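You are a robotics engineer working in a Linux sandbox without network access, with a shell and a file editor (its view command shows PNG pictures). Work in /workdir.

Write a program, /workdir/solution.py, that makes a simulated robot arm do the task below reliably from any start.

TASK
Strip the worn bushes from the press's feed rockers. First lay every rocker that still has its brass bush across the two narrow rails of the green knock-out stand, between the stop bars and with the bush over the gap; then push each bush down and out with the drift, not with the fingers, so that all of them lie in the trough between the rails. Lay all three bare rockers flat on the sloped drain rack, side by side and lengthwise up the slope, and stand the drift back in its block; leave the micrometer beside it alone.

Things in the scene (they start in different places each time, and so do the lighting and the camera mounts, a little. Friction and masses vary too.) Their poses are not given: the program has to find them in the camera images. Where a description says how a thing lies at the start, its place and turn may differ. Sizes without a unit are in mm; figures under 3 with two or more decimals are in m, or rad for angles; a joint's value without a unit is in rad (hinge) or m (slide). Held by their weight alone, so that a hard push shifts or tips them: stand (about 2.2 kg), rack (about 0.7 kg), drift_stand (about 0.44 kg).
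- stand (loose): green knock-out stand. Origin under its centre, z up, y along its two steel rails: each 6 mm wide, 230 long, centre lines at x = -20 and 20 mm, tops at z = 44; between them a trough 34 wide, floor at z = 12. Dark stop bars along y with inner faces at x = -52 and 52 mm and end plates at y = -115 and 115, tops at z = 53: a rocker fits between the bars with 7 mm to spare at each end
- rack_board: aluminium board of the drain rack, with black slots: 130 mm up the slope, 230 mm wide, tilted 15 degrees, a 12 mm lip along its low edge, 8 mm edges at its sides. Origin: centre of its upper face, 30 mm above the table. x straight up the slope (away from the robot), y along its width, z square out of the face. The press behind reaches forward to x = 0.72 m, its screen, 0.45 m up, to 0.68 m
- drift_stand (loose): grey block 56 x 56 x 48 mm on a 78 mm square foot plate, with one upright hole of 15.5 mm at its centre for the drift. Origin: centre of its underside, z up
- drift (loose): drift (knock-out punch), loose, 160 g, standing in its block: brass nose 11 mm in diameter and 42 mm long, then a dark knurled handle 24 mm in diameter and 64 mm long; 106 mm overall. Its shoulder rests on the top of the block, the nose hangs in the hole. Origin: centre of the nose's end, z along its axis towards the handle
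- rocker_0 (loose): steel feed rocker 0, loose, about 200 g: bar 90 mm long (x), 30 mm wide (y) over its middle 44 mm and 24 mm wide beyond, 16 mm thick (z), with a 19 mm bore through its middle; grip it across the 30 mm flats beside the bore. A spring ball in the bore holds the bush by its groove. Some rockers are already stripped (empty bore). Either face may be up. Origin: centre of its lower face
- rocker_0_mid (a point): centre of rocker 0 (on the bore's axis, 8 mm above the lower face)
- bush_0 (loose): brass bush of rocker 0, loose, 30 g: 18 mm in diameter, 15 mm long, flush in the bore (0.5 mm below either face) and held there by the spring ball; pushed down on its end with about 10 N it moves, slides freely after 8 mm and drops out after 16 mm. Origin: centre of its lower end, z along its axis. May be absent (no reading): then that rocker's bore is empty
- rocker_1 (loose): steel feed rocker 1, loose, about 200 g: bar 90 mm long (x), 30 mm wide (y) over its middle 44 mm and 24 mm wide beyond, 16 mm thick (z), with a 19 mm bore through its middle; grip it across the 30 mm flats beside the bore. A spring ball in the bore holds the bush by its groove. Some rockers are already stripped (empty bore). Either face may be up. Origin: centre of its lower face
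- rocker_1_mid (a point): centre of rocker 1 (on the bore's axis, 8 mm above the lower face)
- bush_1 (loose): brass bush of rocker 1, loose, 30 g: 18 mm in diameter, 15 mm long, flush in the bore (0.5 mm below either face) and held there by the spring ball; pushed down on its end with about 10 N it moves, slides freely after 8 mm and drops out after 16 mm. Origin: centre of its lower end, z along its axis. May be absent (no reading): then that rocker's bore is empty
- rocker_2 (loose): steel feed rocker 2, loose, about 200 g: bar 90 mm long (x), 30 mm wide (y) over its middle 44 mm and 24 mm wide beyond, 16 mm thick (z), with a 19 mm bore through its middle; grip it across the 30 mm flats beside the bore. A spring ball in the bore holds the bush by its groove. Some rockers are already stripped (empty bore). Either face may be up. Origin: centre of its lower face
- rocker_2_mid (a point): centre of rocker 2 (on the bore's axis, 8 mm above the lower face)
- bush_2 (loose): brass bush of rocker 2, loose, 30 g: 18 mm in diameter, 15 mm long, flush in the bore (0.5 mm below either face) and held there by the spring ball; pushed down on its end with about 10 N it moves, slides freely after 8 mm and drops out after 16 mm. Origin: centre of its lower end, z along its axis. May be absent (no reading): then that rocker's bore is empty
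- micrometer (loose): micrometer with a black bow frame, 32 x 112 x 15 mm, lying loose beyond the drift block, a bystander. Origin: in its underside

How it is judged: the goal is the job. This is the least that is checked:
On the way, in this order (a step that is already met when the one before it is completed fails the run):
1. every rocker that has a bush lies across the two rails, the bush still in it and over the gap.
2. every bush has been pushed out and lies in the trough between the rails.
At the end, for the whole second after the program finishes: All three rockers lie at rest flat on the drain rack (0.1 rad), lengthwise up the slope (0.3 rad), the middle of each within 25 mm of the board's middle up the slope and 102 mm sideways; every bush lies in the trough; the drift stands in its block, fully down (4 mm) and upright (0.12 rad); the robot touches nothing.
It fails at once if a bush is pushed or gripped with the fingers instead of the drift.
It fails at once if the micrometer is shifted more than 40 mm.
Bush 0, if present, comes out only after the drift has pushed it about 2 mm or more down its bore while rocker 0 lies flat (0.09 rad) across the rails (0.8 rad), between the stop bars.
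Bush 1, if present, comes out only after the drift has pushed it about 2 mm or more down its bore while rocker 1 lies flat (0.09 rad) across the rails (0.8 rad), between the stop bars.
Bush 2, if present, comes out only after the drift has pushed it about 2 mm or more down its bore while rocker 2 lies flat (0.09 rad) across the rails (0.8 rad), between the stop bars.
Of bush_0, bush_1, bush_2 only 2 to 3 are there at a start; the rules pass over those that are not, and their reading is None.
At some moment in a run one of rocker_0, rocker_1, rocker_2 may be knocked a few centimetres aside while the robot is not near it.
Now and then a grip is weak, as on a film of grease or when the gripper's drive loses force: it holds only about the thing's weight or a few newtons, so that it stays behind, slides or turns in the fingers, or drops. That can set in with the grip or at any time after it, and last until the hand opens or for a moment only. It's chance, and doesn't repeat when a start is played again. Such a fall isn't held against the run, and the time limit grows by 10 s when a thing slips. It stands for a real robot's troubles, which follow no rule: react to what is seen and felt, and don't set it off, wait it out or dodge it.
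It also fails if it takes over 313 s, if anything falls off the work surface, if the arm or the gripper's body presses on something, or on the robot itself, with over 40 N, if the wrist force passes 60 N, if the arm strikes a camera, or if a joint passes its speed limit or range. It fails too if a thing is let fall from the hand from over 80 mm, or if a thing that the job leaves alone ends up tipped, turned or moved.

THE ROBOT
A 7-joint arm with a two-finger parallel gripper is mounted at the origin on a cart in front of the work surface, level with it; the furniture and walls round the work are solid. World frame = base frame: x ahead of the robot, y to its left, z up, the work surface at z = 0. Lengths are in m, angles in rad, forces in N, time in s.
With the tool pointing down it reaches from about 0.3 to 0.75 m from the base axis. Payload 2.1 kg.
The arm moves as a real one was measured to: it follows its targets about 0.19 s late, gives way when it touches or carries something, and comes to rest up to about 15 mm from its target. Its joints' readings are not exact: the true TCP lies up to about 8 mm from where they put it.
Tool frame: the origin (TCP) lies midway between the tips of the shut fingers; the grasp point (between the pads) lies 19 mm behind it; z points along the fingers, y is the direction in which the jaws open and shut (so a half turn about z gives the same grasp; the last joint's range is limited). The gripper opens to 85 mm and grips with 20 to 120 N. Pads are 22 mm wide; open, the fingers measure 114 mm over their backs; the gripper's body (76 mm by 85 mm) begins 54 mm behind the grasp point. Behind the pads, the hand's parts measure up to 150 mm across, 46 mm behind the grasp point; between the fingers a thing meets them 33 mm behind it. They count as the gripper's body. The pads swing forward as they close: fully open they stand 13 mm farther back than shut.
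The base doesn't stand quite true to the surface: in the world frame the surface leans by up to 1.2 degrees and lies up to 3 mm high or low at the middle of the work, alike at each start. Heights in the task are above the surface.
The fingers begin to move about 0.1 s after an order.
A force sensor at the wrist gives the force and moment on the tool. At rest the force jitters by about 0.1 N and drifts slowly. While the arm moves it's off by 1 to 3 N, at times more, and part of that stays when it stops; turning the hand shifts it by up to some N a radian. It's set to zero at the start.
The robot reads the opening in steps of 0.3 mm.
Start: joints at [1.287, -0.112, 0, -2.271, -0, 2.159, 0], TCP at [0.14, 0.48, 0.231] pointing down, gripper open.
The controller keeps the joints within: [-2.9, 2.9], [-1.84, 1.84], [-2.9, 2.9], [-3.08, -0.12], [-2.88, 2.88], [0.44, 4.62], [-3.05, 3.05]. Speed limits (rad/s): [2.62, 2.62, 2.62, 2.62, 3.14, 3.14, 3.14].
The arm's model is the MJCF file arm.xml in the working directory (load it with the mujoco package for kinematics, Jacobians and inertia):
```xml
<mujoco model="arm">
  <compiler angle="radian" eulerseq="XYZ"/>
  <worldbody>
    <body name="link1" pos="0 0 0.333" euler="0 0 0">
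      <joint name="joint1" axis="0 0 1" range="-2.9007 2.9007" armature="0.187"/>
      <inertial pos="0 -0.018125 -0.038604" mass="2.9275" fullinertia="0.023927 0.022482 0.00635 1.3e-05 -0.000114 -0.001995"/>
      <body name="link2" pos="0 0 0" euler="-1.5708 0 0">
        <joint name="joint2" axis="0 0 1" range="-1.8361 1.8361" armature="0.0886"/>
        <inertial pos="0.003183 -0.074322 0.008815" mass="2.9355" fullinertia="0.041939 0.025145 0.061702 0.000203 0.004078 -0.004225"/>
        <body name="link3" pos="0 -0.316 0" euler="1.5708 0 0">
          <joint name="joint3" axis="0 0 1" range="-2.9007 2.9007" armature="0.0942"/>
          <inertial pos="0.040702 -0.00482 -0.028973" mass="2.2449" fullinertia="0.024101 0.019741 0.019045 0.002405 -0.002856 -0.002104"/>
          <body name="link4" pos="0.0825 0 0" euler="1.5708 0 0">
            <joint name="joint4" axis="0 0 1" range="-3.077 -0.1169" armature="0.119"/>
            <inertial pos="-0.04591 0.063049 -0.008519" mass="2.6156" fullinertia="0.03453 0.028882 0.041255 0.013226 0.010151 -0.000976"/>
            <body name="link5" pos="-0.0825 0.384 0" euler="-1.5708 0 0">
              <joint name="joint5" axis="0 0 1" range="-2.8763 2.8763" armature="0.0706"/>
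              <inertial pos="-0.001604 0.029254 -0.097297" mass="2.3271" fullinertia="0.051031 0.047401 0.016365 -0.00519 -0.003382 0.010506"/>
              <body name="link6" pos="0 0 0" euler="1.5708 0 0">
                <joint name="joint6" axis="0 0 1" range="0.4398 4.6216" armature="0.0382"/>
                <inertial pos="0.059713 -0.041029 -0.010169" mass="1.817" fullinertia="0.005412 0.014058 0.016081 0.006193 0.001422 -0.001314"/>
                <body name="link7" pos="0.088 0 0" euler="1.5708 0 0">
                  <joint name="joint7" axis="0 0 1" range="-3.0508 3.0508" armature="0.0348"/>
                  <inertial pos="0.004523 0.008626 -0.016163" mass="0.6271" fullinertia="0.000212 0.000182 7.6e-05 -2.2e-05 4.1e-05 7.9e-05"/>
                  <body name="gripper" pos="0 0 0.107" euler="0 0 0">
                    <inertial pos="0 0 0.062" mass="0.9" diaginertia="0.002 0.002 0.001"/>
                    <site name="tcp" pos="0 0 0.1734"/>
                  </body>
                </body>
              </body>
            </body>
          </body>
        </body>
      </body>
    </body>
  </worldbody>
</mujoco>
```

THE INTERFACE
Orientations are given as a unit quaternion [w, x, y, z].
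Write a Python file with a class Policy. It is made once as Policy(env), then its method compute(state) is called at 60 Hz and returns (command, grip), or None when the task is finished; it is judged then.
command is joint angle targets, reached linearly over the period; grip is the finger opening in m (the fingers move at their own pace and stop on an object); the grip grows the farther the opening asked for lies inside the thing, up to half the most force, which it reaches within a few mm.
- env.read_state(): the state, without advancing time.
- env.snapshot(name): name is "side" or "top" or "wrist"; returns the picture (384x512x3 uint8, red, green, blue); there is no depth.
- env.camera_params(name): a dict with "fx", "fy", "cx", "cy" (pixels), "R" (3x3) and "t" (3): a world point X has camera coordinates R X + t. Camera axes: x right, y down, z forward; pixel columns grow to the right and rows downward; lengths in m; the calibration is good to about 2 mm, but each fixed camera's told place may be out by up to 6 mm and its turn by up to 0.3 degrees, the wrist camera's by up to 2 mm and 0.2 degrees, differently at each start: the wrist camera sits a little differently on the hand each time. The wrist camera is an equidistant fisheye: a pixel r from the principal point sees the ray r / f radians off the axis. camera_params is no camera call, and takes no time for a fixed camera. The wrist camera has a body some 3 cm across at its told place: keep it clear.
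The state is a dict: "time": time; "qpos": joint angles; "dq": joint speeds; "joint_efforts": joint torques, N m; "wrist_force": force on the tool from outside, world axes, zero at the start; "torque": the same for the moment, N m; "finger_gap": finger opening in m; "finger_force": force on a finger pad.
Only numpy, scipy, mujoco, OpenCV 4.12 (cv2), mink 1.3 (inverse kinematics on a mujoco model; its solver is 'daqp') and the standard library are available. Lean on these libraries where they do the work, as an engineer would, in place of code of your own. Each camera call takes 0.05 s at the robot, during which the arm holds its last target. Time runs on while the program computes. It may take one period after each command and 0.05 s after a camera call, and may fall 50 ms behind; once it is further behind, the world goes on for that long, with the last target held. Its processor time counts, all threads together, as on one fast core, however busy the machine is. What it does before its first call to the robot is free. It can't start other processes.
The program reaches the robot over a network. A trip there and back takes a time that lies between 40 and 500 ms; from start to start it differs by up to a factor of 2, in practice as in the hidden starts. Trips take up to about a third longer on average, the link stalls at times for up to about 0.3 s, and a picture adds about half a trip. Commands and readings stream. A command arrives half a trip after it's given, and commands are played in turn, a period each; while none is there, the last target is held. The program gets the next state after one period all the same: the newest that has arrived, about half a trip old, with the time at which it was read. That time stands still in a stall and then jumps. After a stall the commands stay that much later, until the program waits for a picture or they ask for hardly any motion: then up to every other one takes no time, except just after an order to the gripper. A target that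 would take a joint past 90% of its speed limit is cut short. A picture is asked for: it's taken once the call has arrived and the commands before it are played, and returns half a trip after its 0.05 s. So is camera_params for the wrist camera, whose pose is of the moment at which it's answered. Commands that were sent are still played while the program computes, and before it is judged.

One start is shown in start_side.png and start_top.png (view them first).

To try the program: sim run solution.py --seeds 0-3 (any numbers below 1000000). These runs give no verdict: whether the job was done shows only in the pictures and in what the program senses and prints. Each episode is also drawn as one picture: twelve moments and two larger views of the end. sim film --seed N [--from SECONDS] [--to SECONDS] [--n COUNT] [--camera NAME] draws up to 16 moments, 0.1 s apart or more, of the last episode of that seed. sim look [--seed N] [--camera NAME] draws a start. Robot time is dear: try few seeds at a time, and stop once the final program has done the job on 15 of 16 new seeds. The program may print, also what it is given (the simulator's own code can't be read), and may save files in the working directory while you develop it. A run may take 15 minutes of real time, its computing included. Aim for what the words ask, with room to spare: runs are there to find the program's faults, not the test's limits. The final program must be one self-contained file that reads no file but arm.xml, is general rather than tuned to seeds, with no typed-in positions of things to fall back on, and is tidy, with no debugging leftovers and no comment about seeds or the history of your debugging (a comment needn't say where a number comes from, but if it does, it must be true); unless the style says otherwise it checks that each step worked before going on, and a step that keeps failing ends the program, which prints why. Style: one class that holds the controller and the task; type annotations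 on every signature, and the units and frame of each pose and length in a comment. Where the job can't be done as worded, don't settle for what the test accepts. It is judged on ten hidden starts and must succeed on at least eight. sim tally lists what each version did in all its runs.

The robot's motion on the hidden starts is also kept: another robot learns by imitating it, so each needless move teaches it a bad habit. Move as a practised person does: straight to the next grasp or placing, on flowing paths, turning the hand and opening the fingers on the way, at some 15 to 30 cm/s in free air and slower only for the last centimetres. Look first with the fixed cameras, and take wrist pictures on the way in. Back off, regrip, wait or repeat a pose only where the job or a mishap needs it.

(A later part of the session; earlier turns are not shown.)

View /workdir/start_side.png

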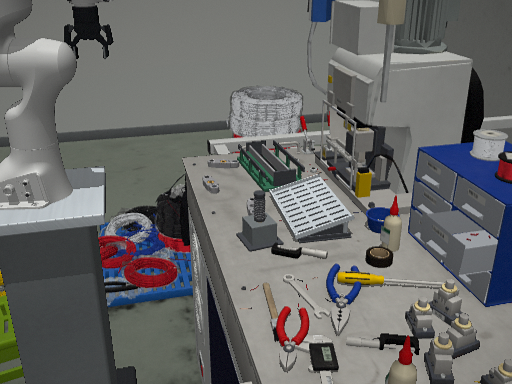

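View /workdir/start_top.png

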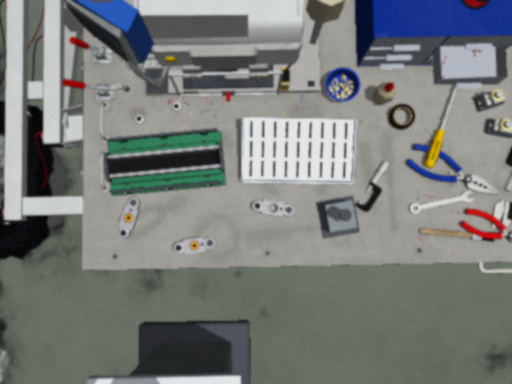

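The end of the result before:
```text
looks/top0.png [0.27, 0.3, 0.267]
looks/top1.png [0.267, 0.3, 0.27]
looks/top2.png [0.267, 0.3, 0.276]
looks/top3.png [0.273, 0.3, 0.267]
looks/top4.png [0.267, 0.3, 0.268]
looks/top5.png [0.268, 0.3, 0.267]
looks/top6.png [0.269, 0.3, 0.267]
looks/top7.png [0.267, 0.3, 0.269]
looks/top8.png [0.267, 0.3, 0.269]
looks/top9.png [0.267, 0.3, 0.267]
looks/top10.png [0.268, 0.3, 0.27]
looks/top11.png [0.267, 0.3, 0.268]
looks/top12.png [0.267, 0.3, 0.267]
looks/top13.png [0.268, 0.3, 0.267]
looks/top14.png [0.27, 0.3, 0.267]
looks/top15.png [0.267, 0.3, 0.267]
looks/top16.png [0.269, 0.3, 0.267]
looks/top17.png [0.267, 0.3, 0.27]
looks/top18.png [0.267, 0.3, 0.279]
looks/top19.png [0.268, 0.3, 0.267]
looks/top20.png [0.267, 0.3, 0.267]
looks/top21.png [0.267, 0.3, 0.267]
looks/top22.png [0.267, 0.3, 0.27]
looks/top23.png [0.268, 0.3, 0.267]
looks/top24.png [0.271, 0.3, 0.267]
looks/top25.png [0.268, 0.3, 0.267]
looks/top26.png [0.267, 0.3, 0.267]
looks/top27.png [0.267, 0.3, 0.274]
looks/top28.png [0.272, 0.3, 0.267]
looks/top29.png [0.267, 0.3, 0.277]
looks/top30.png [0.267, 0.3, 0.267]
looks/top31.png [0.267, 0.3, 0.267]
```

```bash
cd /workdir; export OMP_NUM_THREADS=1; cat > dev/rk.py <<'E'
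import sys,pickle; sys.path.insert(0,'dev')
from run import *
np.set_printoptions(suppress=True,precision=1,linewidth=200)
for tag in sys.argv[1:]:
    D=pickle.load(open(f'data/run{tag}.pkl','rb')); P=Base(None); P.lens=D['lens']; P.mount=D['mount']; seen=set()
    for j,ed,T,m in D['F']:
        p=D['P'][j]
        if len(ed)==len(P.rack_edges) and p['cam']=='wrist' and j not in seen:
            seen.add(j); P.state=p['st']; v=P.develop(p['im'],'wrist')
            if p['held']: P.cover(v,v.hand@p['in_hand'],P.rockers[0].hull)
            print(tag,j,p['held'],round(m,2),[((np.linalg.inv(T)@r)[1,3].round(3)*1e3,round(sc,2)) for r,sc in P.search(v,P.rack_shape,T,.035,P.yaws(-.025,.025,.025),3)].__repr__().replace('np.float64',''))
E
python dev/rk.py 2178 1419 1199 1068; grep -h "trip\|locate" data/run2178.txt data/run1419.txt data/run1199.txt data/run1068.txt | cut -c1-150 | head -70
```

```text
2178 12 rocker 3 0.89 [((-0.0), 0.55), ((-24.0), 0.48), ((24.0), 0.46)]
2178 14 rocker 2 0.76 [((0.0), 0.45), ((25.0), 0.38), ((-25.0), 0.35)]
2178 16 rocker 1 0.69 [((-0.0), 0.45), ((-25.0), 0.36), ((-0.0), 0.32)]
1419 15 rocker 3 0.89 [((0.0), 0.51), ((25.0), 0.42), ((-25.0), 0.41)]
1419 17 rocker 2 0.79 [((0.0), 0.49), ((25.0), 0.42), ((0.0), 0.36)]
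1419 19 rocker 1 0.67 [((-0.0), 0.41), ((24.0), 0.32), ((0.0), 0.29)]
1199 13 rocker 1 0.88 [((0.0), 0.56), ((24.0), 0.48), ((-25.0), 0.45)]
1199 15 rocker 2 0.78 [((0.0), 0.51), ((25.0), 0.43), ((-25.0), 0.37)]
1199 17 rocker 3 0.65 [((-0.0), 0.37), ((24.0), 0.29), ((0.0), 0.28)]
1068 13 rocker 1 0.86 [((0.0), 0.5), ((-25.0), 0.41), ((25.0), 0.41)]
1068 15 rocker 3 0.79 [((0.0), 0.47), ((25.0), 0.4), ((0.0), 0.37)]
1068 17 rocker 2 0.7 [((-0.0), 0.44), ((24.0), 0.34), ((-24.0), 0.31)]
1068 19 rocker 2 0.69 [((0.0), 0.41), ((25.0), 0.33), ((0.0), 0.32)]
1068 21 rocker 3 0.08 [((-25.0), 0.05), ((-18.0), 0.04), ((-0.0), 0.03)]
  0.30 trip 0.050 stand [607.1  -9.1   0. ] [-1.9 -0.   0. ] rack [ 600.9 -270.5   30. ] [ -5.3 -15.   -0. ] block [ 445.9 -411.     0. ] [2.3 0.  0. 
  6.67   locate [608.7 -14.3   2.4] [-3.3 -0.1 -0.1] m 0.78 d [ 1.6 -5.2  2.4]
 12.27   locate [607.3 -14.3   2.9] [-3.4 -0.2 -0.1] m 0.71 d [-1.4  0.   0.4]
 15.52   locate [ 444.1 -417.4    5.1] [ 0.2  0.1 -0.3] m 0.64 d [-1.8 -6.4  5.1]
 18.90   locate [609.9 -15.5   1.5] [-3.4 -0.2 -0.1] m 0.59 d [ 2.6 -1.2 -1.4]
 21.09   locate [608.4 -14.4   3. ] [-3.4 -0.2 -0.1] m 0.67 d [-1.4  1.1  1.6]
 24.60   locate [ 445.  -416.4    4.6] [ 0.   0.2 -0.4] m 0.66 d [ 0.9  1.  -0.6]
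 26.03   locate [ 443.8 -417.5    5. ] [-0.1  0.2 -0.5] m 0.64 d [-1.2 -1.1  0.4]
 27.65   locate [ 443.9 -417.3    5.1] [-0.1  0.2 -0.5] m 0.68 d [0.1 0.2 0.1]
 34.15   locate [ 599.8 -275.9   35.1] [ -6.6 -15.    0.2] m 0.89 d [-1.1 -5.4  5.1]
 40.10   locate [ 601.6 -277.2   34.9] [ -6.8 -15.    0.1] m 0.76 d [ 1.8 -1.3 -0.2]
 47.56   locate [ 602.6 -277.9   34.5] [ -6.8 -14.9  -0.1] m 0.69 d [ 1.  -0.7 -0.4]
  0.17 trip 0.050 stand [ 601. -285.   -0.] [1.4 0.  0. ] rack [601.8 -30.9  30. ] [  2.2 -15.   -0. ] block [ 446.6 -402.7    0. ] [68.8  0.   0. ]
  6.53   locate [ 608.4 -292.1    3.7] [ 0.4 -0.  -0. ] m 0.73 d [ 7.4 -7.   3.7]
 11.64   locate [ 609.1 -293.7    1.8] [ 0.4 -0.  -0.1] m 0.70 d [ 0.7 -1.7 -1.9]
 17.27   locate [ 610.8 -293.3    0.9] [ 0.4 -0.  -0.2] m 0.58 d [ 1.7  0.4 -0.9]
 19.65   locate [ 453.8 -413.1    4.1] [68.9  0.3 -0. ] m 0.64 d [  7.2 -10.3   4.1]
 22.54   locate [ 454.5 -413.     4.4] [69.1  0.2  0.1] m 0.68 d [0.6 0.1 0.3]
 25.43   locate [ 454.2 -413.2    4.8] [69.   0.1  0.1] m 0.71 d [-0.3 -0.2  0.5]
 28.22   locate [ 610.9 -294.6    0.8] [ 0.3  0.  -0.2] m 0.59 d [ 0.1 -1.3 -0.1]
 30.38   locate [ 610.2 -294.2    1.4] [ 0.3  0.1 -0.3] m 0.60 d [-0.7  0.4  0.6]
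 32.49   locate [ 609.  -293.4    2.6] [ 0.2  0.1 -0.3] m 0.62 d [-1.1  0.8  1.2]
 35.45   locate [ 454.4 -412.2    2.1] [68.9  0.2  0.1] m 0.65 d [ 0.3  1.  -2.7]
 41.67   locate [614.  -36.4  32.6] [  1.2 -15.    0.1] m 0.89 d [12.2 -5.5  2.6]
 46.58   locate [613.3 -35.3  33.1] [  1.4 -15.    0. ] m 0.79 d [-0.7  1.1  0.5]
 52.83   locate [611.9 -34.8  32.3] [  1.4 -15.    0.1] m 0.67 d [-1.4  0.5 -0.7]
  0.15 trip 0.050 stand [ 610.  -284.1   -0. ] [1. 0. 0.] rack [612.5 -30.4  30. ] [ -3.9 -15.    0. ] block [ 446.3 -425.     0. ] [87.1  0.   0. ]
  6.08   locate [ 610.8 -284.5    6.1] [-0.4 -0.  -0. ] m 0.73 d [ 0.8 -0.4  6.1]
 10.80   locate [ 611.7 -285.8    4.4] [-0.4  0.  -0.1] m 0.68 d [ 0.9 -1.3 -1.7]
 16.78   locate [ 613.4 -285.6    3.5] [-0.4  0.1 -0.2] m 0.60 d [ 1.7  0.2 -0.9]
 19.18   locate [ 447.3 -425.2    6.6] [84.8  0.2  0.1] m 0.61 d [ 1.  -0.3  6.6]
 21.82   locate [ 613.5 -287.     3.3] [-0.5  0.1 -0.2] m 0.58 d [ 0.1 -1.4 -0.2]
 23.91   locate [ 612.4 -286.9    3.8] [-0.5  0.1 -0.3] m 0.60 d [-1.1  0.   0.5]
 25.97   locate [ 611.3 -285.6    5. ] [-0.5  0.1 -0.3] m 0.61 d [-1.1  1.3  1.2]
 28.82   locate [ 446.8 -425.5    5.2] [84.6  0.3  0.1] m 0.60 d [-0.4 -0.3 -1.3]
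 34.77   locate [619.4 -30.8  34.7] [ -5.3 -15.    0.2] m 0.88 d [ 6.8 -0.4  4.7]
 39.61   locate [618.  -29.7  35.4] [ -5.4 -15.    0.1] m 0.78 d [-1.3  1.1  0.7]
 45.31   locate [616.6 -28.7  34.8] [ -5.4 -15.    0.2] m 0.65 d [-1.4  1.1 -0.6]
  0.19 trip 0.050 stand [ 585.1 -263.9   -0. ] [ 2.2 -0.   0. ] rack [596.6 -12.7  30. ] [  2.6 -15.   -0. ] block [ 432.7 -444.5    0. ] [27.5  0.   
  6.13   locate [ 591.4 -279.2    5.1] [ 0.9 -0.  -0.1] m 0.75 d [  6.2 -15.3   5.1]
 10.96   locate [ 592.2 -280.2    3.6] [ 0.8  0.1 -0.1] m 0.66 d [ 0.8 -1.  -1.5]
 17.13   locate [ 593.7 -280.3    2.8] [ 0.8  0.1 -0.2] m 0.56 d [ 1.4 -0.1 -0.8]
 19.69   locate [ 438.8 -461.3    6.8] [27.1  0.1 -0. ] m 0.58 d [  6.1 -16.8   6.8]
 22.47   locate [ 594.  -282.2    2.5] [ 0.7  0.1 -0.3] m 0.57 d [ 0.3 -1.9 -0.4]
 24.58   locate [ 593.1 -281.1    3.1] [ 0.7  0.2 -0.3] m 0.57 d [-0.8  1.   0.6]
 26.73   locate [ 592.  -280.3    3.6] [ 0.6  0.2 -0.4] m 0.58 d [-1.2  0.9  0.5]
 29.80   locate [ 439.3 -461.2    5. ] [27.4  0.2 -0.1] m 0.59 d [ 0.4  0.1 -1.8]
 35.86   locate [608.2 -25.6  34.8] [  1.3 -15.    0.2] m 0.86 d [ 11.5 -12.9   4.8]
 41.14   locate [607.1 -24.9  35. ] [  1.5 -15.    0.1] m 0.79 d [-1.   0.7  0.2]
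 47.35   locate [606.2 -24.5  34.7] [  1.4 -15.    0.1] m 0.70 d [-0.9  0.4 -0.3]
 51.50   locate [606.9 -24.5  34.1] [  1.4 -15.    0.1] m 0.69 d [ 0.7 -0.  -0.6]
 57.76   locate None m 0.08 d None
```

```bash
cd /workdir; export OMP_NUM_THREADS=1; mkdir -p old; mv data/run*.* old/; python dev/mk.py; time sim run dev/run.py --seeds 1; cat data/run*.txt | cut -c1-220
```

```text
seed 1: ran (4.25 s, 0.18 s of it while the program computed)
  peaks (forces smoothed over 0.04 s; joint_speed as a share of its limit): {'wrist_N': 2.21, 'joint_speed': 0.24}
  printed:
    Traceback (most recent call last):
      File "/workdir/dev/run.py", line 1336, in compute
        try: r=super().compute(st)
               ~~~~~~~~~~~~~~~^^^^
      File "/workdir/dev/run.py", line 127, in compute
        next(self.steps)
        ~~~~^^^^^^^^^^^^
      File "/workdir/dev/run.py", line 1276, in job
        trouble = yield from self.watch(steps[verb](thing))
                  ^^^^^^^^^^^^^^^^^^^^^^^^^^^^^^^^^^^^^^^^^
      File "/workdir/dev/run.py", line 1327, in watch
        r=yield from super().watch(step)
          ^^^^^^^^^^^^^^^^^^^^^^^^^^^^^^
      File "/workdir/dev/run.py", line 1249, in watch
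        next(step)
        ~~~~^^^^^^
      File "/workdir/dev/run.py", line 1055, in pick
        self.spot(view, thing)
        ~~~~~~~~~^^^^^^^^^^^^^
      File "/workdir/dev/run.py", line 1306, in spot
        g=k.pose.copy(); s.lastm=-1; super().spot(view,k); f=s.support(k.pose); loc=f" on {f.name} {show(s.lying(k.pose,f.pose))}" if f and k is not s.drift else ''
                                     ~~~~~~~~~~~~^^^^^^^^
      File "/workdir/dev/run.py", line 724, in spot
        stages = [(0.024, self.yaws(-0.14, 0.14, 0.07), 1)] + flat * [(0.08, self.yaws(-1.54, 1.54, 0.07), 6)]
                                                              ~~~~~^~~~~~~~~~~~~~~~~~~~~~~~~~~~~~~~~~~~~~~~~~~
    TypeError: can't multiply sequence by non-int of type 'numpy.bool'
    
    log 1068
seed 1 drawn, picture: /workdir/pics/film_11_1.png
1 run
  0.19 PIC 0 top err [-0.  0.  0.] dq 0.001
  0.19 trip 0.070 stand [ 585.1 -263.8   -0. ] [ 2.2 -0.   0. ] rack [596.6 -12.6  30.1] [  2.7 -15.    0.2] block [ 433.7 -445.2    0. ] [27.5  0.   0. ]
  0.19   rocker 1 [ 471.3 -253.9    8. ] [4.6 0.  0. ] True
  0.19   rocker 2 [429.3 -69.3   8. ] [114.6   0.    0. ] True
  0.19   rocker 3 [477.6  77.5   8. ] [174.2   0.    0. ] True
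  0.19   cpu 1.141
  2.91 PIC 1 wrist err [ 0.5 -1.   0.7] dq 0.003

real	1m3.121s
user	0m0.159s
sys	0m0.037s
```

```bash
cd /workdir; export OMP_NUM_THREADS=1; python - <<'E'
s=open('solution.py').read()
s=s.replace('''        stages = [(0.024, self.yaws(-0.14, 0.14, 0.07), 1)] + flat * [(0.08, self.yaws(-1.54, 1.54, 0.07), 6)]
''','''        stages = [(0.024, self.yaws(-0.14, 0.14, 0.07), 1)]
        if flat:  # it may have been knocked aside
            stages.append((0.08, self.yaws(-1.54, 1.54, 0.07), 6))
''')
open('solution.py','w').write(s)
E
python dev/mk.py
cat > dev/mock.py <<'E'
"""smoke test: ideal arm, perception replaced by beliefs; vision code is run on an old picture and ignored"""
import sys,pickle,glob,time; sys.path.insert(0,'dev')
from run import *
d0=pickle.load(open(sorted(glob.glob('data/start*'))[0],'rb')); OLD=pickle.load(open('old/run1199.pkl','rb'))
class Env:
    def snapshot(s,c): return s.top if c=='top' else OLD['P'][8]['im']
    def read_state(s): return s.st
    def camera_params(s,c): return d0['top_p'] if c=='top' else OLD['lens']['wrist']
class Mock(Logged):
    land=None
    def locate(s,v,f):
        if FULL: g=f.pose; Base.locate(s,v,f); f.pose=g
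        f.seen=True; return True
    def spot(s,v,k):
        if FULL: g=k.pose; Base.spot(s,v,k); k.pose=g
        k.seen=True; k.lost=False
    def check_grip(s,v):
        if FULL: g=s.in_hand; Base.check_grip(s,v); s.in_hand=g
        return True
    def search(s,v,shape,*a):
        if shape==s.head_shape: return [(None,1)]
        return super().search(v,shape,*a)
    def touch_down(s,g,*a):
        s.land=g; r=yield from super().touch_down(g,*a); s.land=None; return r
    def grip(s,t,g):
        s.w=g.width-.0015; r=yield from super().grip(t,g); return r
def run(n,hook=None,verbose=True):
    e=Env(); e.top=cv2.imread(f'looks/top{n}.png')[...,::-1].copy(); P=Mock(e); P.w=0; st=dict(d0['st']); st['wrist_force']=np.zeros(3); e.st=st; P.cpu=0; mx=0
    while True:
        r=P.compute(st)
        if r is None: break
        if hook: hook(P)
        st=dict(st); st['time']+=DT; st['qpos']=P.planned[-8]; st['finger_gap']=max(r[1],P.w); st['finger_force']=60.*(r[1]<P.w); mx=max(mx,abs(P.speed).max())
        st['wrist_force']=np.array([0,0,8.])*(P.land is not None and P.height_above(P.land)<0); e.st=st
    if verbose: print('\n'.join(P.E))
    print(n,'time',round(st['time'],1),'max joint speed',round(mx,2),[l for l in P.E if 'TROUBLE' in l or 'SLIDE' in l]); return P
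FULL=False
if __name__=='__main__':
    FULL=len(sys.argv)>2
    for n in eval(sys.argv[1]): run(n,verbose=FULL)
E
python dev/mock.py [1] full 2>&1 | cut -c1-250; rm -f data/run*
```

```text
41.8 s, inspect: a rocker is out of place
60.3 s, inspect: a rocker is out of place
78.7 s, inspect: a rocker is out of place
Stopped: 'pick rocker 1' keeps failing (it does not last).
log 1068
  0.00 PIC 0 top err [0. 0. 0.] dq 0.002
  0.00 trip 0.070 stand [ 585.1 -264.    -0. ] [ 2.2 -0.   0. ] rack [596.6 -12.6  30.1] [  2.6 -15.    0.2] block [ 433.7 -445.2    0. ] [27.5  0.   0. ]
  0.00   rocker 1 [ 471.3 -253.9    8. ] [4.6 0.  0. ] True
  0.00   rocker 2 [429.3 -69.3   8. ] [114.6   0.    0. ] True
  0.00   rocker 3 [477.6  77.5   8. ] [174.2   0.    0. ] True
  0.00   cpu 0.940
  2.32 PIC 1 wrist err [-0.8  1.   0.4] dq 0.002
  2.32   cpu 0.285
  3.43 grip rocker 3 True gap 28.5 ff 60 F [0. 0. 0.] err [-0. -0.  0.]
  5.17 PIC 2 wrist err [-0.5  1.2 -0. ] dq 0.002
  5.17   cpu 0.426
  5.98 touch -0.6 F [0. 0. 8.] err [ 0.   0.  -0.6]
  7.12 PIC 3 wrist err [0.6 0.3 0. ] dq 0.002
  7.12   cpu 0.256
  8.23 grip rocker 1 True gap 28.5 ff 60 F [0. 0. 0.] err [-0.  0.  0.]
  9.32 PIC 4 wrist err [-1.3  0.1 -0. ] dq 0.002
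  9.32   cpu 0.435
 10.13 touch -0.6 F [0. 0. 8.] err [ 0.   0.  -0.6]
 11.72 PIC 5 wrist err [ 0.5 -0.6  0. ] dq 0.002
 11.72   cpu 0.258
 12.83 grip rocker 2 True gap 28.5 ff 60 F [0. 0. 0.] err [-0.  0.  0.]
 14.60 PIC 6 wrist err [-0.7  1.1 -0. ] dq 0.002
 14.60   cpu 0.721
 15.42 touch -0.6 F [0. 0. 8.] err [ 0.   0.  -0.6]
 16.97 PIC 7 wrist err [ 1.   0.8 -0. ] dq 0.002
 16.97   cpu 0.041
 18.03 grip drift True gap 22.5 ff 60 F [0. 0. 0.] err [-0.  0.  0.]
 19.32 PIC 8 wrist err [-1.1 -0.7 -0.1] dq 0.002
 19.32   cpu 0.152
 21.02 PIC 9 wrist err [ 0.  -1.2 -0.2] dq 0.002
 21.02   cpu 0.401
 22.72 PIC 10 wrist err [ 0.  -1.2 -0.2] dq 0.002
 22.72   cpu 0.620
 25.27 PIC 11 wrist err [ 0.6  1.1 -0. ] dq 0.002
 25.27   cpu 0.046
 26.67 touch -0.5 F [0. 0. 8.] err [-0.   0.  -0.5]
 28.33 PIC 12 wrist err [-0.   0.   1.2] dq 0.002
 28.33   cpu 0.512
 29.20 grip rocker 2 True gap 28.5 ff 60 F [0. 0. 0.] err [-0. -0.  0.]
 30.70 PIC 13 wrist err [ 0.  -0.1  0.9] dq 0.002
 30.70   cpu 0.140
 31.62 touch -0.6 F [0. 0. 8.] err [ 0.2  0.  -0.6]
 32.77 PIC 14 wrist err [ 0.1  1.3 -0.1] dq 0.002
 32.77   cpu 0.531
 33.63 grip rocker 3 True gap 28.5 ff 60 F [0. 0. 0.] err [-0. -0.  0.]
 34.90 PIC 15 wrist err [ 0.  -0.1  0.9] dq 0.002
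 34.90   cpu 0.437
 35.82 touch -0.6 F [0. 0. 8.] err [ 0.2  0.  -0.6]
 37.43 PIC 16 wrist err [ 0.   1.3 -0. ] dq 0.002
 37.43   cpu 0.274
 38.30 grip rocker 1 True gap 28.5 ff 60 F [0. 0. 0.] err [-0. -0.  0.]
 40.03 PIC 17 wrist err [ 0.  -0.1  0.9] dq 0.002
 40.03   cpu 0.675
 40.95 touch -0.5 F [0. 0. 8.] err [ 0.1  0.  -0.5]
 41.82 PIC 18 wrist err [ 0.7  0.  -1. ] dq 0.002
 41.82 TROUBLE a rocker is out of place
 41.82   grasp ('[583.   51.8  31.2] [  2.6 -15.    0.2]', '[ 0.  -0.  -4.5] [-0.  0. -0.]', np.float64(0.046))
 41.82   cpu 0.639
 42.32 PIC 19 wrist err [-0.3 -0.   1.2] dq 0.002
 42.32   grasp ('[583.   51.8  31.2] [  2.6 -15.    0.2]', '[ 0.  -0.  -4.5] [-0.  0. -0.]', np.float64(0.046))
 42.32   cpu 0.529
 43.27 grip rocker 1 True gap 28.5 ff 60 F [0. 0. 0.] err [-0. -0.  0.]
 44.80 PIC 20 wrist err [0.  0.4 0.8] dq 0.002
 44.80   cpu 0.180
 45.62 touch -0.6 F [0. 0. 8.] err [ 0.   0.  -0.6]
 47.50 PIC 21 wrist err [ 0.7  1.1 -0. ] dq 0.002
 47.50   cpu 0.054
 48.57 grip drift True gap 22.5 ff 60 F [0. 0. 0.] err [-0.  0.  0.]
 50.17 PIC 22 wrist err [-0.7 -1.1 -0. ] dq 0.002
 50.17   cpu 0.110
 52.72 PIC 23 wrist err [ 0.6  1.1 -0. ] dq 0.002
 52.72   cpu 0.050
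 54.12 touch -0.5 F [0. 0. 8.] err [-0.   0.  -0.5]
 56.12 PIC 24 wrist err [-0.   0.   1.2] dq 0.002
 56.12   cpu 0.288
 56.98 grip rocker 1 True gap 28.5 ff 60 F [0. 0. 0.] err [-0. -0.  0.]
 58.48 PIC 25 wrist err [ 0.  -0.1  0.9] dq 0.002
 58.48   cpu 0.710
 59.40 touch -0.6 F [0. 0. 8.] err [ 0.2  0.  -0.6]
 60.27 PIC 26 wrist err [ 0.7  0.  -1. ] dq 0.002
 60.27 TROUBLE a rocker is out of place
 60.27   grasp ('[583.   51.8  31.2] [  2.6 -15.    0.2]', '[ 0.  -0.  -4.5] [-0.  0. -0.]', np.float64(0.046))
 60.27   cpu 0.639
 60.77 PIC 27 wrist err [-0.3 -0.   1.2] dq 0.002
 60.77   grasp ('[583.   51.8  31.2] [  2.6 -15.    0.2]', '[ 0.  -0.  -4.5] [-0.  0. -0.]', np.float64(0.046))
 60.77   cpu 0.547
 61.72 grip rocker 1 True gap 28.5 ff 60 F [0. 0. 0.] err [-0. -0.  0.]
 63.25 PIC 28 wrist err [0.  0.4 0.8] dq 0.002
 63.25   cpu 0.174
 64.07 touch -0.6 F [0. 0. 8.] err [ 0.   0.  -0.6]
 65.95 PIC 29 wrist err [ 0.7  1.1 -0. ] dq 0.002
 65.95   cpu 0.054
 67.02 grip drift True gap 22.5 ff 60 F [0. 0. 0.] err [-0.  0.  0.]
 68.62 PIC 30 wrist err [-0.7 -1.1 -0. ] dq 0.002
 68.62   cpu 0.113
 71.17 PIC 31 wrist err [ 0.6  1.1 -0. ] dq 0.002
 71.17   cpu 0.051
 72.57 touch -0.5 F [0. 0. 8.] err [-0.   0.  -0.5]
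 74.57 PIC 32 wrist err [-0.   0.   1.2] dq 0.002
 74.57   cpu 0.297
 75.43 grip rocker 1 True gap 28.5 ff 60 F [0. 0. 0.] err [-0. -0.  0.]
 76.93 PIC 33 wrist err [ 0.  -0.1  0.9] dq 0.002
 76.93   cpu 0.697
 77.85 touch -0.6 F [0. 0. 8.] err [ 0.2  0.  -0.6]
 78.72 PIC 34 wrist err [ 0.7  0.  -1. ] dq 0.002
 78.72 TROUBLE a rocker is out of place
 78.72   grasp ('[583.   51.8  31.2] [  2.6 -15.    0.2]', '[ 0.  -0.  -4.5] [-0.  0. -0.]', np.float64(0.046))
 78.72   cpu 0.630
 79.22 PIC 35 wrist err [-0.3 -0.   1.2] dq 0.002
 79.22   grasp ('[583.   51.8  31.2] [  2.6 -15.    0.2]', '[ 0.  -0.  -4.5] [-0.  0. -0.]', np.float64(0.046))
 79.22   cpu 0.548
 80.17 grip rocker 1 True gap 28.5 ff 60 F [0. 0. 0.] err [-0. -0.  0.]
 81.70 PIC 36 wrist err [0.  0.4 0.8] dq 0.002
 81.70   cpu 0.176
 82.52 touch -0.6 F [0. 0. 8.] err [ 0.   0.  -0.6]
 84.40 PIC 37 wrist err [ 0.7  1.1 -0. ] dq 0.002
 84.40   cpu 0.055
 85.47 grip drift True gap 22.5 ff 60 F [0. 0. 0.] err [-0.  0.  0.]
 87.07 PIC 38 wrist err [-0.7 -1.1 -0. ] dq 0.002
 87.07   cpu 0.107
 89.62 PIC 39 wrist err [ 0.6  1.1 -0. ] dq 0.002
 89.62   cpu 0.047
 91.02 touch -0.5 F [0. 0. 8.] err [-0.   0.  -0.5]
 93.02 PIC 40 wrist err [-0.   0.   1.2] dq 0.002
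 93.02   cpu 0.270
 93.88 grip rocker 1 True gap 28.5 ff 60 F [0. 0. 0.] err [-0. -0.  0.]
1 time 93.9 max joint speed 1.67 [' 41.82 TROUBLE a rocker is out of place', ' 60.27 TROUBLE a rocker is out of place', ' 78.72 TROUBLE a rocker is out of place']
```

```bash
cd /workdir; export OMP_NUM_THREADS=1; rm -f data/run*; time sim run dev/run.py --seeds 1; cat data/run*.txt | grep -v cpu | cut -c1-220
```

```text
seed 1: ran (92.59 s, 2.4 s of it while the program computed)
  peaks (forces smoothed over 0.04 s; joint_speed as a share of its limit): {'wrist_N': 15.52, 'joint_speed': 0.66}
  printed:
    46.2 s, lay rocker 1: it did not land as expected
    47.1 s, pick rocker 1: it is not where it was
    65.2 s, pick rocker 3: the fingers got no firm hold
    73.4 s, pick rocker 3: there was no room for the fingers
    75.2 s, pick rocker 3: it has moved
    82.3 s, pick rocker 3: there was no room for the fingers
    84.2 s, pick rocker 3: it has moved
    91.1 s, pick rocker 3: there was no room for the fingers
    Stopped: 'pick rocker 3' keeps failing (there was no room for the fingers).
    log 1068
seed 1 drawn, picture: /workdir/pics/film_12_1.png
1 run
  0.19 PIC 0 top err [-0.  0.  0.] dq 0.001
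  0.19 trip 0.070 stand [ 585.1 -263.8   -0. ] [ 2.2 -0.   0. ] rack [596.6 -12.6  30.1] [  2.7 -15.    0.2] block [ 433.7 -445.2    0. ] [27.5  0.   0. ]
  0.19   rocker 1 [ 471.3 -253.9    8. ] [4.6 0.  0. ] True
  0.19   rocker 2 [429.3 -69.3   8. ] [114.6   0.    0. ] True
  0.19   rocker 3 [477.6  77.5   8. ] [174.2   0.    0. ] True
  2.92 PIC 1 wrist err [ 0.5 -1.   0.7] dq 0.002
  2.92   spot rocker 3  [486.3  66.2  13.2] [-5.5  0.  -0. ] m 0.71 d [  8.8 -11.3   5.2] brass 1.00
  4.21 grip rocker 3 True gap 28.6 ff 42 F [-1.8  0.1  2.7] err [ 1.5 -0.4  1.5]
  6.04 PIC 2 wrist err [-0.2 -0.9 -0.2] dq 0.018
  6.04   in_hand True [-2.4 -2.   3.7] [-0.1  1.4 -0.1] m 0.64 was [-1.5  0.3  3. ] [ 0.1  0.1 -0. ]
  6.04   locate stand [ 591.4 -279.1    5.1] [ 0.9 -0.  -0.1] m 0.75 d [  6.3 -15.2   5.1]
  6.83 touch 1.3 F [-1.3  1.   1.4] err [-0.8  0.2  1.3]
  8.12 PIC 3 wrist err [ 0.3 -0.2  0.4] dq 0.004
  8.12   spot rocker 1  [ 479.  -268.1   13.3] [ 3. -0. -0.] m 0.69 d [  7.7 -14.2   5.3] brass 1.00
  9.43 grip rocker 1 True gap 28.4 ff 53 F [-2.9  1.7  8.2] err [ 0.9 -0.3  1.4]
 10.68 PIC 4 wrist err [ 0.5  0.5 -0.1] dq 0.037
 10.68   in_hand True [-2.1 -2.   4.4] [-0.1  1.8 -0.1] m 0.62 was [-0.9  0.3  3.2] [-0.   0.1  0. ]
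 10.68   locate stand [ 592.5 -280.2    4. ] [ 0.8  0.1 -0.1] m 0.67 d [ 1.1 -1.1 -1. ]
 10.68   spot rocker 3  [ 593.  -215.6   56.7] [ 1.   0.2 -0. ] m 0.68 d [ 2.6 -1.6 -0.3] brass 1.00 on stand [ 1.4 64.4 52.8] [0.2 0.1 0.1]
 11.46 touch 2.2 F [-1.9  0.8  4.2] err [-0.2  0.7  2.2]
 13.25 PIC 5 wrist err [-0.5 -0.8  1.2] dq 0.002
 13.25   spot rocker 2  [436.2 -80.2  13.3] [115.4  -0.    0. ] m 0.75 d [  6.9 -10.9   5.3] brass 1.00
 14.53 grip rocker 2 True gap 28.9 ff 38 F [-2.5  1.2  4.5] err [ 1.3 -0.6  1.3]
 16.53 PIC 6 wrist err [-0.5 -0.6 -0.3] dq 0.025
 16.53   in_hand True [-2.5 -2.1  3.7] [179.7  -0.7   0.1] m 0.71 was [-1.1 -0.9  3.2] [-180.    -0.1    0. ]
 16.53   locate stand [ 593.6 -280.3    2.7] [ 0.8  0.2 -0.2] m 0.55 d [ 1.1 -0.1 -1.3]
 16.53   spot rocker 1  [ 595.3 -281.    56.6] [ 1.2  0.2 -0.1] m 0.68 d [ 2.7 -0.9  0.6] brass 1.00 on stand [ 1.5 -0.9 53.9] [0.4 0.  0.1]
 16.53   spot rocker 3  [ 594.4 -215.6   54.6] [ 1.1  0.4 -0. ] m 0.79 d [ 1.4  0.  -2.1] brass 1.00 on stand [ 1.6 64.4 52.2] [0.3 0.2 0.2]
 17.23 touch 3.1 F [-1.1  1.2  4.8] err [-0.4  0.7  3.1]
 18.97 PIC 7 wrist err [ 0.5  0.1 -0.2] dq 0.004
 18.97   locate block [ 438.7 -461.4    6.2] [27.1  0.1 -0. ] m 0.57 d [  4.9 -16.3   6.2]
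 20.23 grip drift True gap 22.8 ff 59 F [-1.   0.7 -0.4] err [0.7 0.6 0.9]
 21.71 PIC 8 wrist err [ 0.3  1.2 -0. ] dq 0.009
 21.71   in_hand True [-0.6 -2.3 14.7] [ 0.  -0.6 -0.1] m 0.59 was [-0.6  0.  14.1] [0.  0.1 0. ]
 21.71   locate stand [ 594.1 -281.6    2.8] [ 0.7  0.2 -0.3] m 0.56 d [ 0.5 -1.4  0.1]
 21.71   spot rocker 1  [ 596.  -282.3   56.3] [ 1.1  0.3 -0.1] m 0.78 d [ 0.7 -1.3 -0.4] brass 1.00 on stand [ 1.7 -0.9 53.5] [0.4 0.1 0.2]
 21.71   spot rocker 2  [ 596.7 -346.5   56. ] [-179.3   -0.3    0.2] m 0.75 d [ 2.  -1.4  1.1] brass 1.00 on stand [  1.6 -65.1  52.8] [0.  0.1 0.1]
 21.71   spot rocker 3  [ 595.3 -216.7   54.1] [ 0.9  0.3 -0. ] m 0.79 d [ 0.8 -1.1 -0.6] brass 1.00 on stand [ 1.8 64.7 51.6] [0.2 0.1 0.3]
 23.67 PIC 9 wrist err [ 1.   0.8 -0.3] dq 0.013
 23.67   in_hand True [-0.5 -2.4 14.6] [ 0.  -0.6 -0.1] m 0.64 was [-0.6 -2.3 14.7] [ 0.  -0.6 -0.1]
 23.67   locate stand [ 593.2 -281.1    3.2] [ 0.7  0.2 -0.3] m 0.54 d [-0.9  0.6  0.4]
 23.67   spot rocker 1  [ 595.2 -281.4   55.9] [ 1.   0.4 -0.1] m 0.76 d [-0.8  0.9 -0.4] brass 1.00 on stand [ 1.8 -0.6 52.7] [0.4 0.2 0.3]
 23.67   spot rocker 2  [ 595.8 -345.8   56.6] [-179.3   -0.4    0.2] m 0.77 d [-0.9  0.6  0.6] brass 0.21 on stand [  1.6 -65.1  53. ] [0.  0.2 0.1]
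 23.67   spot rocker 3  [ 594.3 -216.4   55.3] [ 1.   0.3 -0. ] m 0.78 d [-1.   0.3  1.3] brass 1.00 on stand [ 1.6 64.4 52.5] [0.3 0.1 0.3]
 25.66 PIC 10 wrist err [ 0.3  0.9 -0.5] dq 0.008
 25.66   in_hand True [-0.5 -2.4 14.6] [ 0.  -0.6 -0.1] m 0.63 was [-0.5 -2.4 14.6] [ 0.  -0.6 -0.1]
 25.66   locate stand [ 592.1 -281.2    4.1] [ 0.6  0.2 -0.4] m 0.60 d [-1.2 -0.1  0.9]
 25.66   spot rocker 1  [ 594.2 -281.7   56.4] [ 1.   0.4 -0.1] m 0.83 d [-1.1 -0.3  0.5] brass 0.12 on stand [ 1.9 -0.8 52.3] [0.4 0.2 0.2]
 25.66   spot rocker 2  [ 594.2 -345.6   58. ] [-179.5   -0.5    0.2] m 0.81 d [-1.5  0.2  1.5] brass 0.00 on stand [  1.3 -64.8  53.5] [-0.1  0.3  0.1]
 25.66   spot rocker 3  [ 593.  -216.5   56. ] [ 0.8  0.4 -0. ] m 0.73 d [-1.3 -0.1  0.7] brass 1.00 on stand [ 1.4 64.4 52.3] [0.2 0.2 0.3]
 28.59 PIC 11 wrist err [-0.7  0.1  0.1] dq 0.013
 28.59   in_hand True [-0.6 -2.3 14.7] [ 0.  -0.5 -0.1] m 0.66 was [-0.5 -2.4 14.6] [ 0.  -0.6 -0.1]
 28.59   locate block [ 438.9 -461.2    5.8] [27.3  0.2 -0.1] m 0.70 d [ 0.3  0.3 -0.3]
 30.02 touch 0.7 F [-2.3  2.3  9.2] err [0.5 0.5 0.7]
 31.82 PIC 12 wrist err [ 0.7  0.9 -1.5] dq 0.024
 31.82   spot rocker 2  [ 596.4 -345.4   57.4] [-179.3   -0.7    0.2] m 0.75 d [ 2.2  0.2 -0.6] brass 0.25 on stand [  3.5 -64.6  52.9] [0.1 0.5 0.1]
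 31.82   spot rocker 1  [ 595.9 -281.3   56.7] [ 1.3  0.6 -0.1] m 0.69 d [1.7 0.3 0.4] brass 0.00 on stand [ 3.6 -0.5 52.7] [0.6 0.3 0.3]
 32.88 grip rocker 2 True gap 28.6 ff 44 F [-1.7  0.6  4.1] err [0.3 0.3 0.6]
 34.63 PIC 13 wrist err [-1.1 -0.2  0.2] dq 0.014
 34.63   in_hand True [-1.6 -2.   4.7] [179.6  -1.4   0.1] m 0.72 was [-0.3 -0.3  3.9] [180.   -0.1  -0. ]
 34.63   locate rack [607.9 -25.9  34.3] [  1.5 -14.9   0.3] m 0.85 d [ 11.3 -13.2   4.1]
 35.51 touch 2.7 F [-3.3 -0.4  3.3] err [-1.1 -0.9  2.5]
 36.88 PIC 14 wrist err [ 0.  -0.4 -0.1] dq 0.005
 36.88   spot rocker 3  [ 592.  -214.6   57. ] [ 0.9  0.5 -0. ] m 0.71 d [-1.   1.8  1. ] brass 0.00 on stand [ 0.4 66.2 53.4] [0.3 0.3 0.3]
 36.88   spot rocker 1  [ 593.3 -279.4   57.4] [ 1.   0.6 -0.1] m 0.81 d [-2.5  2.   0.7] brass 0.00 on stand [ 1.1  1.4 53.3] [0.4 0.4 0.2]
 37.92 grip rocker 3 True gap 28.9 ff 44 F [-2.1  0.7  5.1] err [ 0.5 -0.2  0.2]
 39.62 PIC 15 wrist err [-2.9 -2.3  1.8] dq 0.026
 39.62   in_hand True [-1.5 -1.9  5.2] [-0.2  1.7  0. ] m 0.67 was [-0.5  0.2  4.3] [-0.   0.1  0.1]
 39.62   locate rack [607.3 -23.3  34.6] [  1.8 -15.    0.1] m 0.78 d [-0.6  2.6  0.4]
 39.62   spot rocker 2  [588.  -91.3  36.9] [-178.4   14.8   -0.2] m 0.77 d [-9.9 -0.1 -2.3] brass 0.00 on rack [-20.1 -67.4   7.8] [-0.2  0.2  0. ]
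 40.60 touch 2.7 F [-2.6  0.1  2.3] err [-0.1 -0.6  2.8]
 42.51 PIC 16 wrist err [0.1 0.2 0. ] dq 0.006
 42.51   spot rocker 1  [ 594.3 -279.9   57.6] [ 1.2  0.8 -0.2] m 0.71 d [ 0.9 -0.5  0.1] brass 0.00 on stand [ 2.   0.9 53.5] [0.6 0.5 0.2]
 43.54 grip rocker 1 True gap 28.6 ff 44 F [-2.1  0.7  5.4] err [0.5 0.1 0.3]
 45.47 PIC 17 wrist err [-0.5 -0.9  0.9] dq 0.004
 45.47   in_hand True [-1.7 -1.9  5.2] [-0.2  1.9 -0.1] m 0.68 was [-0.5 -0.1  4.2] [0.  0.1 0. ]
 45.47   locate rack [605.9 -23.8  34.3] [  1.6 -15.    0.2] m 0.67 d [-1.4 -0.5 -0.3]
 45.47   spot rocker 2  [586.4 -91.6  36.4] [-178.8   14.7   -0.3] m 0.80 d [-1.6 -0.4 -0.5] brass 0.00 on rack [-20.2 -67.3   7.7] [-0.4  0.3 -0. ]
 45.47   spot rocker 3  [584.6  -6.5  39.7] [ 11.  -14.8  -2.2] m 0.55 d [-11.   17.1  -0.1] brass 0.00 on rack [-18.7  17.9  10.5] [ 9.1  0.1 -0. ]
 46.08 touch 19.2 F [-2.5 -0.2  2.3] err [-5.8 -3.5 18.3]
 46.18 TROUBLE it did not land as expected
 46.18   grasp ('[587.3  50.4  53.7] [  1.7 -14.5   0.1]', '[ 0.   0.  -4.5] [ 0.  0. -0.]', np.float64(0.046))
 47.11 PIC 18 wrist err [-0.4 -1.6 -0.4] dq 0.005
 47.11   spot rocker 1 LOST [586.2  50.3  58. ] [  1.7 -14.5   0.1] m 0.38 d [0. 0. 0.] brass 0.00 on rack [-10.9  74.7  27.2] [ 0.   0.5 -0.1]
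 47.11   spot rocker 3  [567.   17.8  24.4] [ 79.2  -3.4 -14.5] m 0.56 d [-17.6  24.3 -15.3] brass 0.00 on rack [-39.   42.6   0. ] [77.1  0.1  0.1]
 47.11 TROUBLE it is not where it was
 47.11 FIND rocker 1
 50.10 PIC 19 top err [ 2.3 -1.8  0.4] dq 0.005
 53.50 PIC 20 wrist err [-0.7 -0.9  1.1] dq 0.015
 54.42 PIC 21 wrist err [-0.2  2.1 -0. ] dq 0.006
 56.12 PIC 22 wrist err [-0.1 -0.5 -0.1] dq 0.003
 56.98 PIC 23 wrist err [ 0.8 -1.  -0.6] dq 0.007
 56.98   found True [592.2  51.7  49.5] [ 1.8 -1.6 -3.1] z-axis [-2.9  5.3 99.8]
 58.28 PIC 24 wrist err [ 0.   0.  -0.4] dq 0.003
 58.28   spot rocker 1  [592.3  51.8  49.4] [ 1.8 -1.5 -3.1] m 0.71 d [ 0.1  0.1 -0.2] brass 0.00 on rack [-7.2 76.  17.2] [ 0.1 13.5 -3.2]
 58.28   spot rocker 3  [565.9  14.6  19.5] [ 82.8  -2.7 -14.7] m 0.57 d [-1.1 -3.2 -4.8] brass 0.00 on rack [-41.4  39.5  -4.3] [80.8 -0.1  0.1]
 59.43 grip rocker 1 True gap 28.6 ff 43 F [-1.9  0.1  2.4] err [ 0.7 -0.5  1.1]
 60.70 PIC 25 wrist err [-0.9 -2.3  0.9] dq 0.004
 60.70   in_hand True [-2.3 -2.   4.2] [-0.2  1.9 -0.1] m 0.65 was [-0.7  0.5  3.4] [ 0.   0.1 -0. ]
 60.70   locate rack [610.7 -25.1  34.7] [ -0.1 -15.    0.4] m 0.65 d [ 4.8 -1.3  0.4]
 60.70   spot rocker 2  [588.7 -91.9  37.6] [179.8  14.6  -0.6] m 0.75 d [ 2.3 -0.3  1.2] brass 0.00 on rack [-20.4 -66.8   8.9] [-0.   0.4  0.2]
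 60.70   spot rocker 3  [560.9  20.   28.8] [ 90.5  -0.8 -15. ] m 0.66 d [-5.   5.4  9.3] brass 0.00 on rack [-49.7  45.    6.8] [-89.6   0.5   0. ]
 61.78 touch 2.8 F [-2.6  0.1  2.9] err [ 0.5 -0.7  3. ]
 61.95   grasp ('[562.1  20.   24.5] [ 90.5  -0.8 -15. ]', '[-0.  -0.  -4.5] [0. 0. 0.]', np.float64(0.046))
 63.85 PIC 26 wrist err [-0.6 -0.8 -0.1] dq 0.006
 63.85   spot rocker 3  [560.6  23.5  29.3] [ 90.   -0.8 -15. ] m 0.72 d [-0.2  3.5  0.5] brass 0.00 on rack [-49.8  48.6   7.4] [89.9 -0.4 -0. ]
 63.85   spot rocker 1  [588.9 -36.6  38.1] [ -0.1 -14.9   0.4] m 0.73 d [-10.1   1.5  -1.7] brass 0.00 on rack [-20.2 -11.5   9. ] [-0.   0.1  0. ]
 63.85   spot rocker 2  [588.7 -88.7  37.9] [179.6  14.5  -0.7] m 0.74 d [-0.   3.2  0.3] brass 0.00 on rack [-20.3 -63.6   9.2] [-0.3  0.5  0.2]
 63.85   grasp ('[561.8  23.6  25. ] [ 90.   -0.8 -15. ]', '[ 0.   0.  -4.5] [ 0.  0. -0.]', np.float64(0.046))
 64.98 grip rocker 3 False gap 32.1 ff 60 F [ 2.1 -0.  -3.3] err [-0.  -0.4  0.6]
 65.15 TROUBLE the fingers got no firm hold
 65.15   grasp ('[561.8  23.6  25. ] [ 90.   -0.8 -15. ]', '[ 0.   0.  -4.5] [ 0.  0. -0.]', np.float64(0.046))
 65.97 PIC 27 wrist err [-1.  -0.5  0.7] dq 0.007
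 65.97   spot rocker 3  [565.2  23.3  29.1] [ 89.4  -0.8 -15. ] m 0.71 d [ 4.5 -0.2 -0.3] brass 0.00 on rack [-45.5  48.3   6. ] [89.3 -0.2 -0. ]
 65.97   spot rocker 1  [592.5 -37.   37.6] [ -1.  -14.7   0.6] m 0.75 d [ 3.7 -0.4 -0.4] brass 0.00 on rack [-16.8 -11.9   7.6] [-0.9  0.2 -0. ]
 65.97   spot rocker 2  [591.5 -89.   37.5] [178.7  14.3  -0.8] m 0.74 d [ 2.9 -0.3 -0.4] brass 0.00 on rack [-17.7 -63.9   8.1] [-1.2  0.6  0.1]
 65.97   grasp None
 65.97 SLIDE [565.2  23.3  29.1] [ 89.4  -0.8 -15. ] > [599.5  26.9  38.3] [ 89.3  -0.6 -14.9] > [599.5  26.9  38.3] [ -0.1 -15.    0.4]
 68.49 touch 0.6 F [-6.8 -0.9 11.6] err [-0.1 -1.   0.5]
 73.40 TROUBLE there was no room for the fingers
 73.40   grasp ('[600.7  26.9  33.9] [ -0.1 -15.    0.4]', '[-0.   0.  -4.5] [ 0.  0. -0.]', np.float64(0.046))
 75.25 PIC 28 wrist err [ 0.1 -0.6  0.3] dq 0.004
 75.25   spot rocker 3  [598.5  13.5  31.7] [ 60.   -8.  -12.8] m 0.75 d [ -1.  -13.3  -6.5] brass 0.00 on rack [-12.6  38.6  -0. ] [59.2 -0.  -0.1]
 75.25   spot rocker 1  [609.3 -37.9  39.5] [ -2.  -14.7   0.9] m 0.80 d [16.8 -0.9  1.8] brass 0.00 on rack [ -0.1 -12.8   5. ] [-1.8  0.2 -0. ]
 75.25   spot rocker 2  [604.  -86.8  40.4] [174.1  14.2  -2. ] m 0.75 d [12.4  2.2  2.9] brass 0.00 on rack [ -4.9 -61.7   7.6] [-5.6  0.6  0.1]
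 75.25   grasp ('[598.1  13.5  33.2] [ 60.   -8.  -12.8]', '[-0.   0.   1.5] [0. 0. 0.]', np.float64(0.046))
 75.25 TROUBLE it has moved
 75.25   grasp ('[598.1  13.5  33.2] [ 60.   -8.  -12.8]', '[-0.   0.   1.5] [0. 0. 0.]', np.float64(0.046))
 76.59 PIC 29 wrist err [-0.2 -0.3 -0.1] dq 0.004
 76.59   spot rocker 3  [600.6  15.6  31.7] [ 59.5  -7.9 -12.7] m 0.74 d [2.1 2.1 0. ] brass 0.00 on rack [-10.6  40.7  -0.5] [58.8  0.2 -0.1]
 76.59   spot rocker 1  [612.2 -37.8  38.1] [ -1.9 -14.5   0.9] m 0.78 d [ 2.9  0.1 -1.3] brass 0.00 on rack [  2.4 -12.7   3. ] [-1.8  0.4 -0. ]
 76.59   spot rocker 2  [607.5 -88.   38. ] [174.3  14.   -1.9] m 0.76 d [ 3.6 -1.2 -2.3] brass 0.00 on rack [ -2.1 -62.9   4.5] [-5.4  0.9  0. ]
 76.59   grasp None
 76.59 SLIDE [600.6  15.6  31.7] [ 59.5  -7.9 -12.7] > [601.2  20.4  31.9] [ 59.6  -8.  -12.7] > [601.2  20.4  31.9] [ -0.1 -15.    0.4]
 79.12 touch 1.1 F [-8.   0.2 14.1] err [-0.8 -0.5  1. ]
 82.29 TROUBLE there was no room for the fingers
 82.29   grasp None
 84.20 PIC 30 wrist err [ 0.2 -0.9  0.3] dq 0.001
 84.20   spot rocker 3  [599.2   8.3  31.9] [ 58.8  -8.1 -12.6] m 0.71 d [ -2.  -12.1  -0.1] brass 0.00 on rack [-11.9  33.4  -0. ] [58.   0.1 -0. ]
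 84.20   spot rocker 1  [612.2 -37.8  38.1] [ -1.9 -14.5   0.9] m -1.00 d [0. 0. 0.] brass 0.00 on rack [  2.4 -12.7   3. ] [-1.8  0.4 -0. ]
 84.20   spot rocker 2  [606.2 -88.6  39.3] [174.   14.   -1.9] m 0.77 d [-1.4 -0.6  1.3] brass 0.00 on rack [ -3.1 -63.5   6.1] [-5.7  0.8  0. ]
 84.20   grasp ('[598.8   8.3  33.3] [ 58.8  -8.1 -12.6]', '[ 0.  -0.   1.5] [-0.  0.  0.]', np.float64(0.046))
 84.20 TROUBLE it has moved
 84.20   grasp ('[598.8   8.3  33.3] [ 58.8  -8.1 -12.6]', '[ 0.  -0.   1.5] [-0.  0.  0.]', np.float64(0.046))
 85.54 PIC 31 wrist err [-0.1 -1.  -0.1] dq 0.002
 85.54   spot rocker 3  [601.5  11.   31.9] [ 58.5  -8.  -12.5] m 0.73 d [2.3 2.7 0. ] brass 0.00 on rack [-9.7 36.1 -0.6] [57.7  0.3 -0. ]
 85.54   spot rocker 1  [612.4 -39.9  38.3] [  2.3 -14.4  -0.2] m 0.77 d [ 0.2 -2.1  0.1] brass 0.00 on rack [  2.6 -14.8   3.1] [2.3 0.5 0. ]
 85.54   spot rocker 2  [607.8 -87.9  38.5] [174.   13.8  -1.9] m 0.77 d [ 1.6  0.7 -0.9] brass 0.00 on rack [ -1.8 -62.8   4.8] [-5.7  1.   0. ]
 85.54   grasp None
 85.54 SLIDE [601.5  11.   31.9] [ 58.5  -8.  -12.5] > [601.2  13.9  31.9] [ 29.6 -13.3  -7. ] > [601.2  13.9  31.9] [ -0.1 -15.    0.4]
 88.10 touch 1.1 F [-5.1 -0.2  8.1] err [-0.8 -1.1  0.9]
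 91.10 TROUBLE there was no room for the fingers

real	10m37.559s
user	0m0.051s
sys	0m0.045s
```

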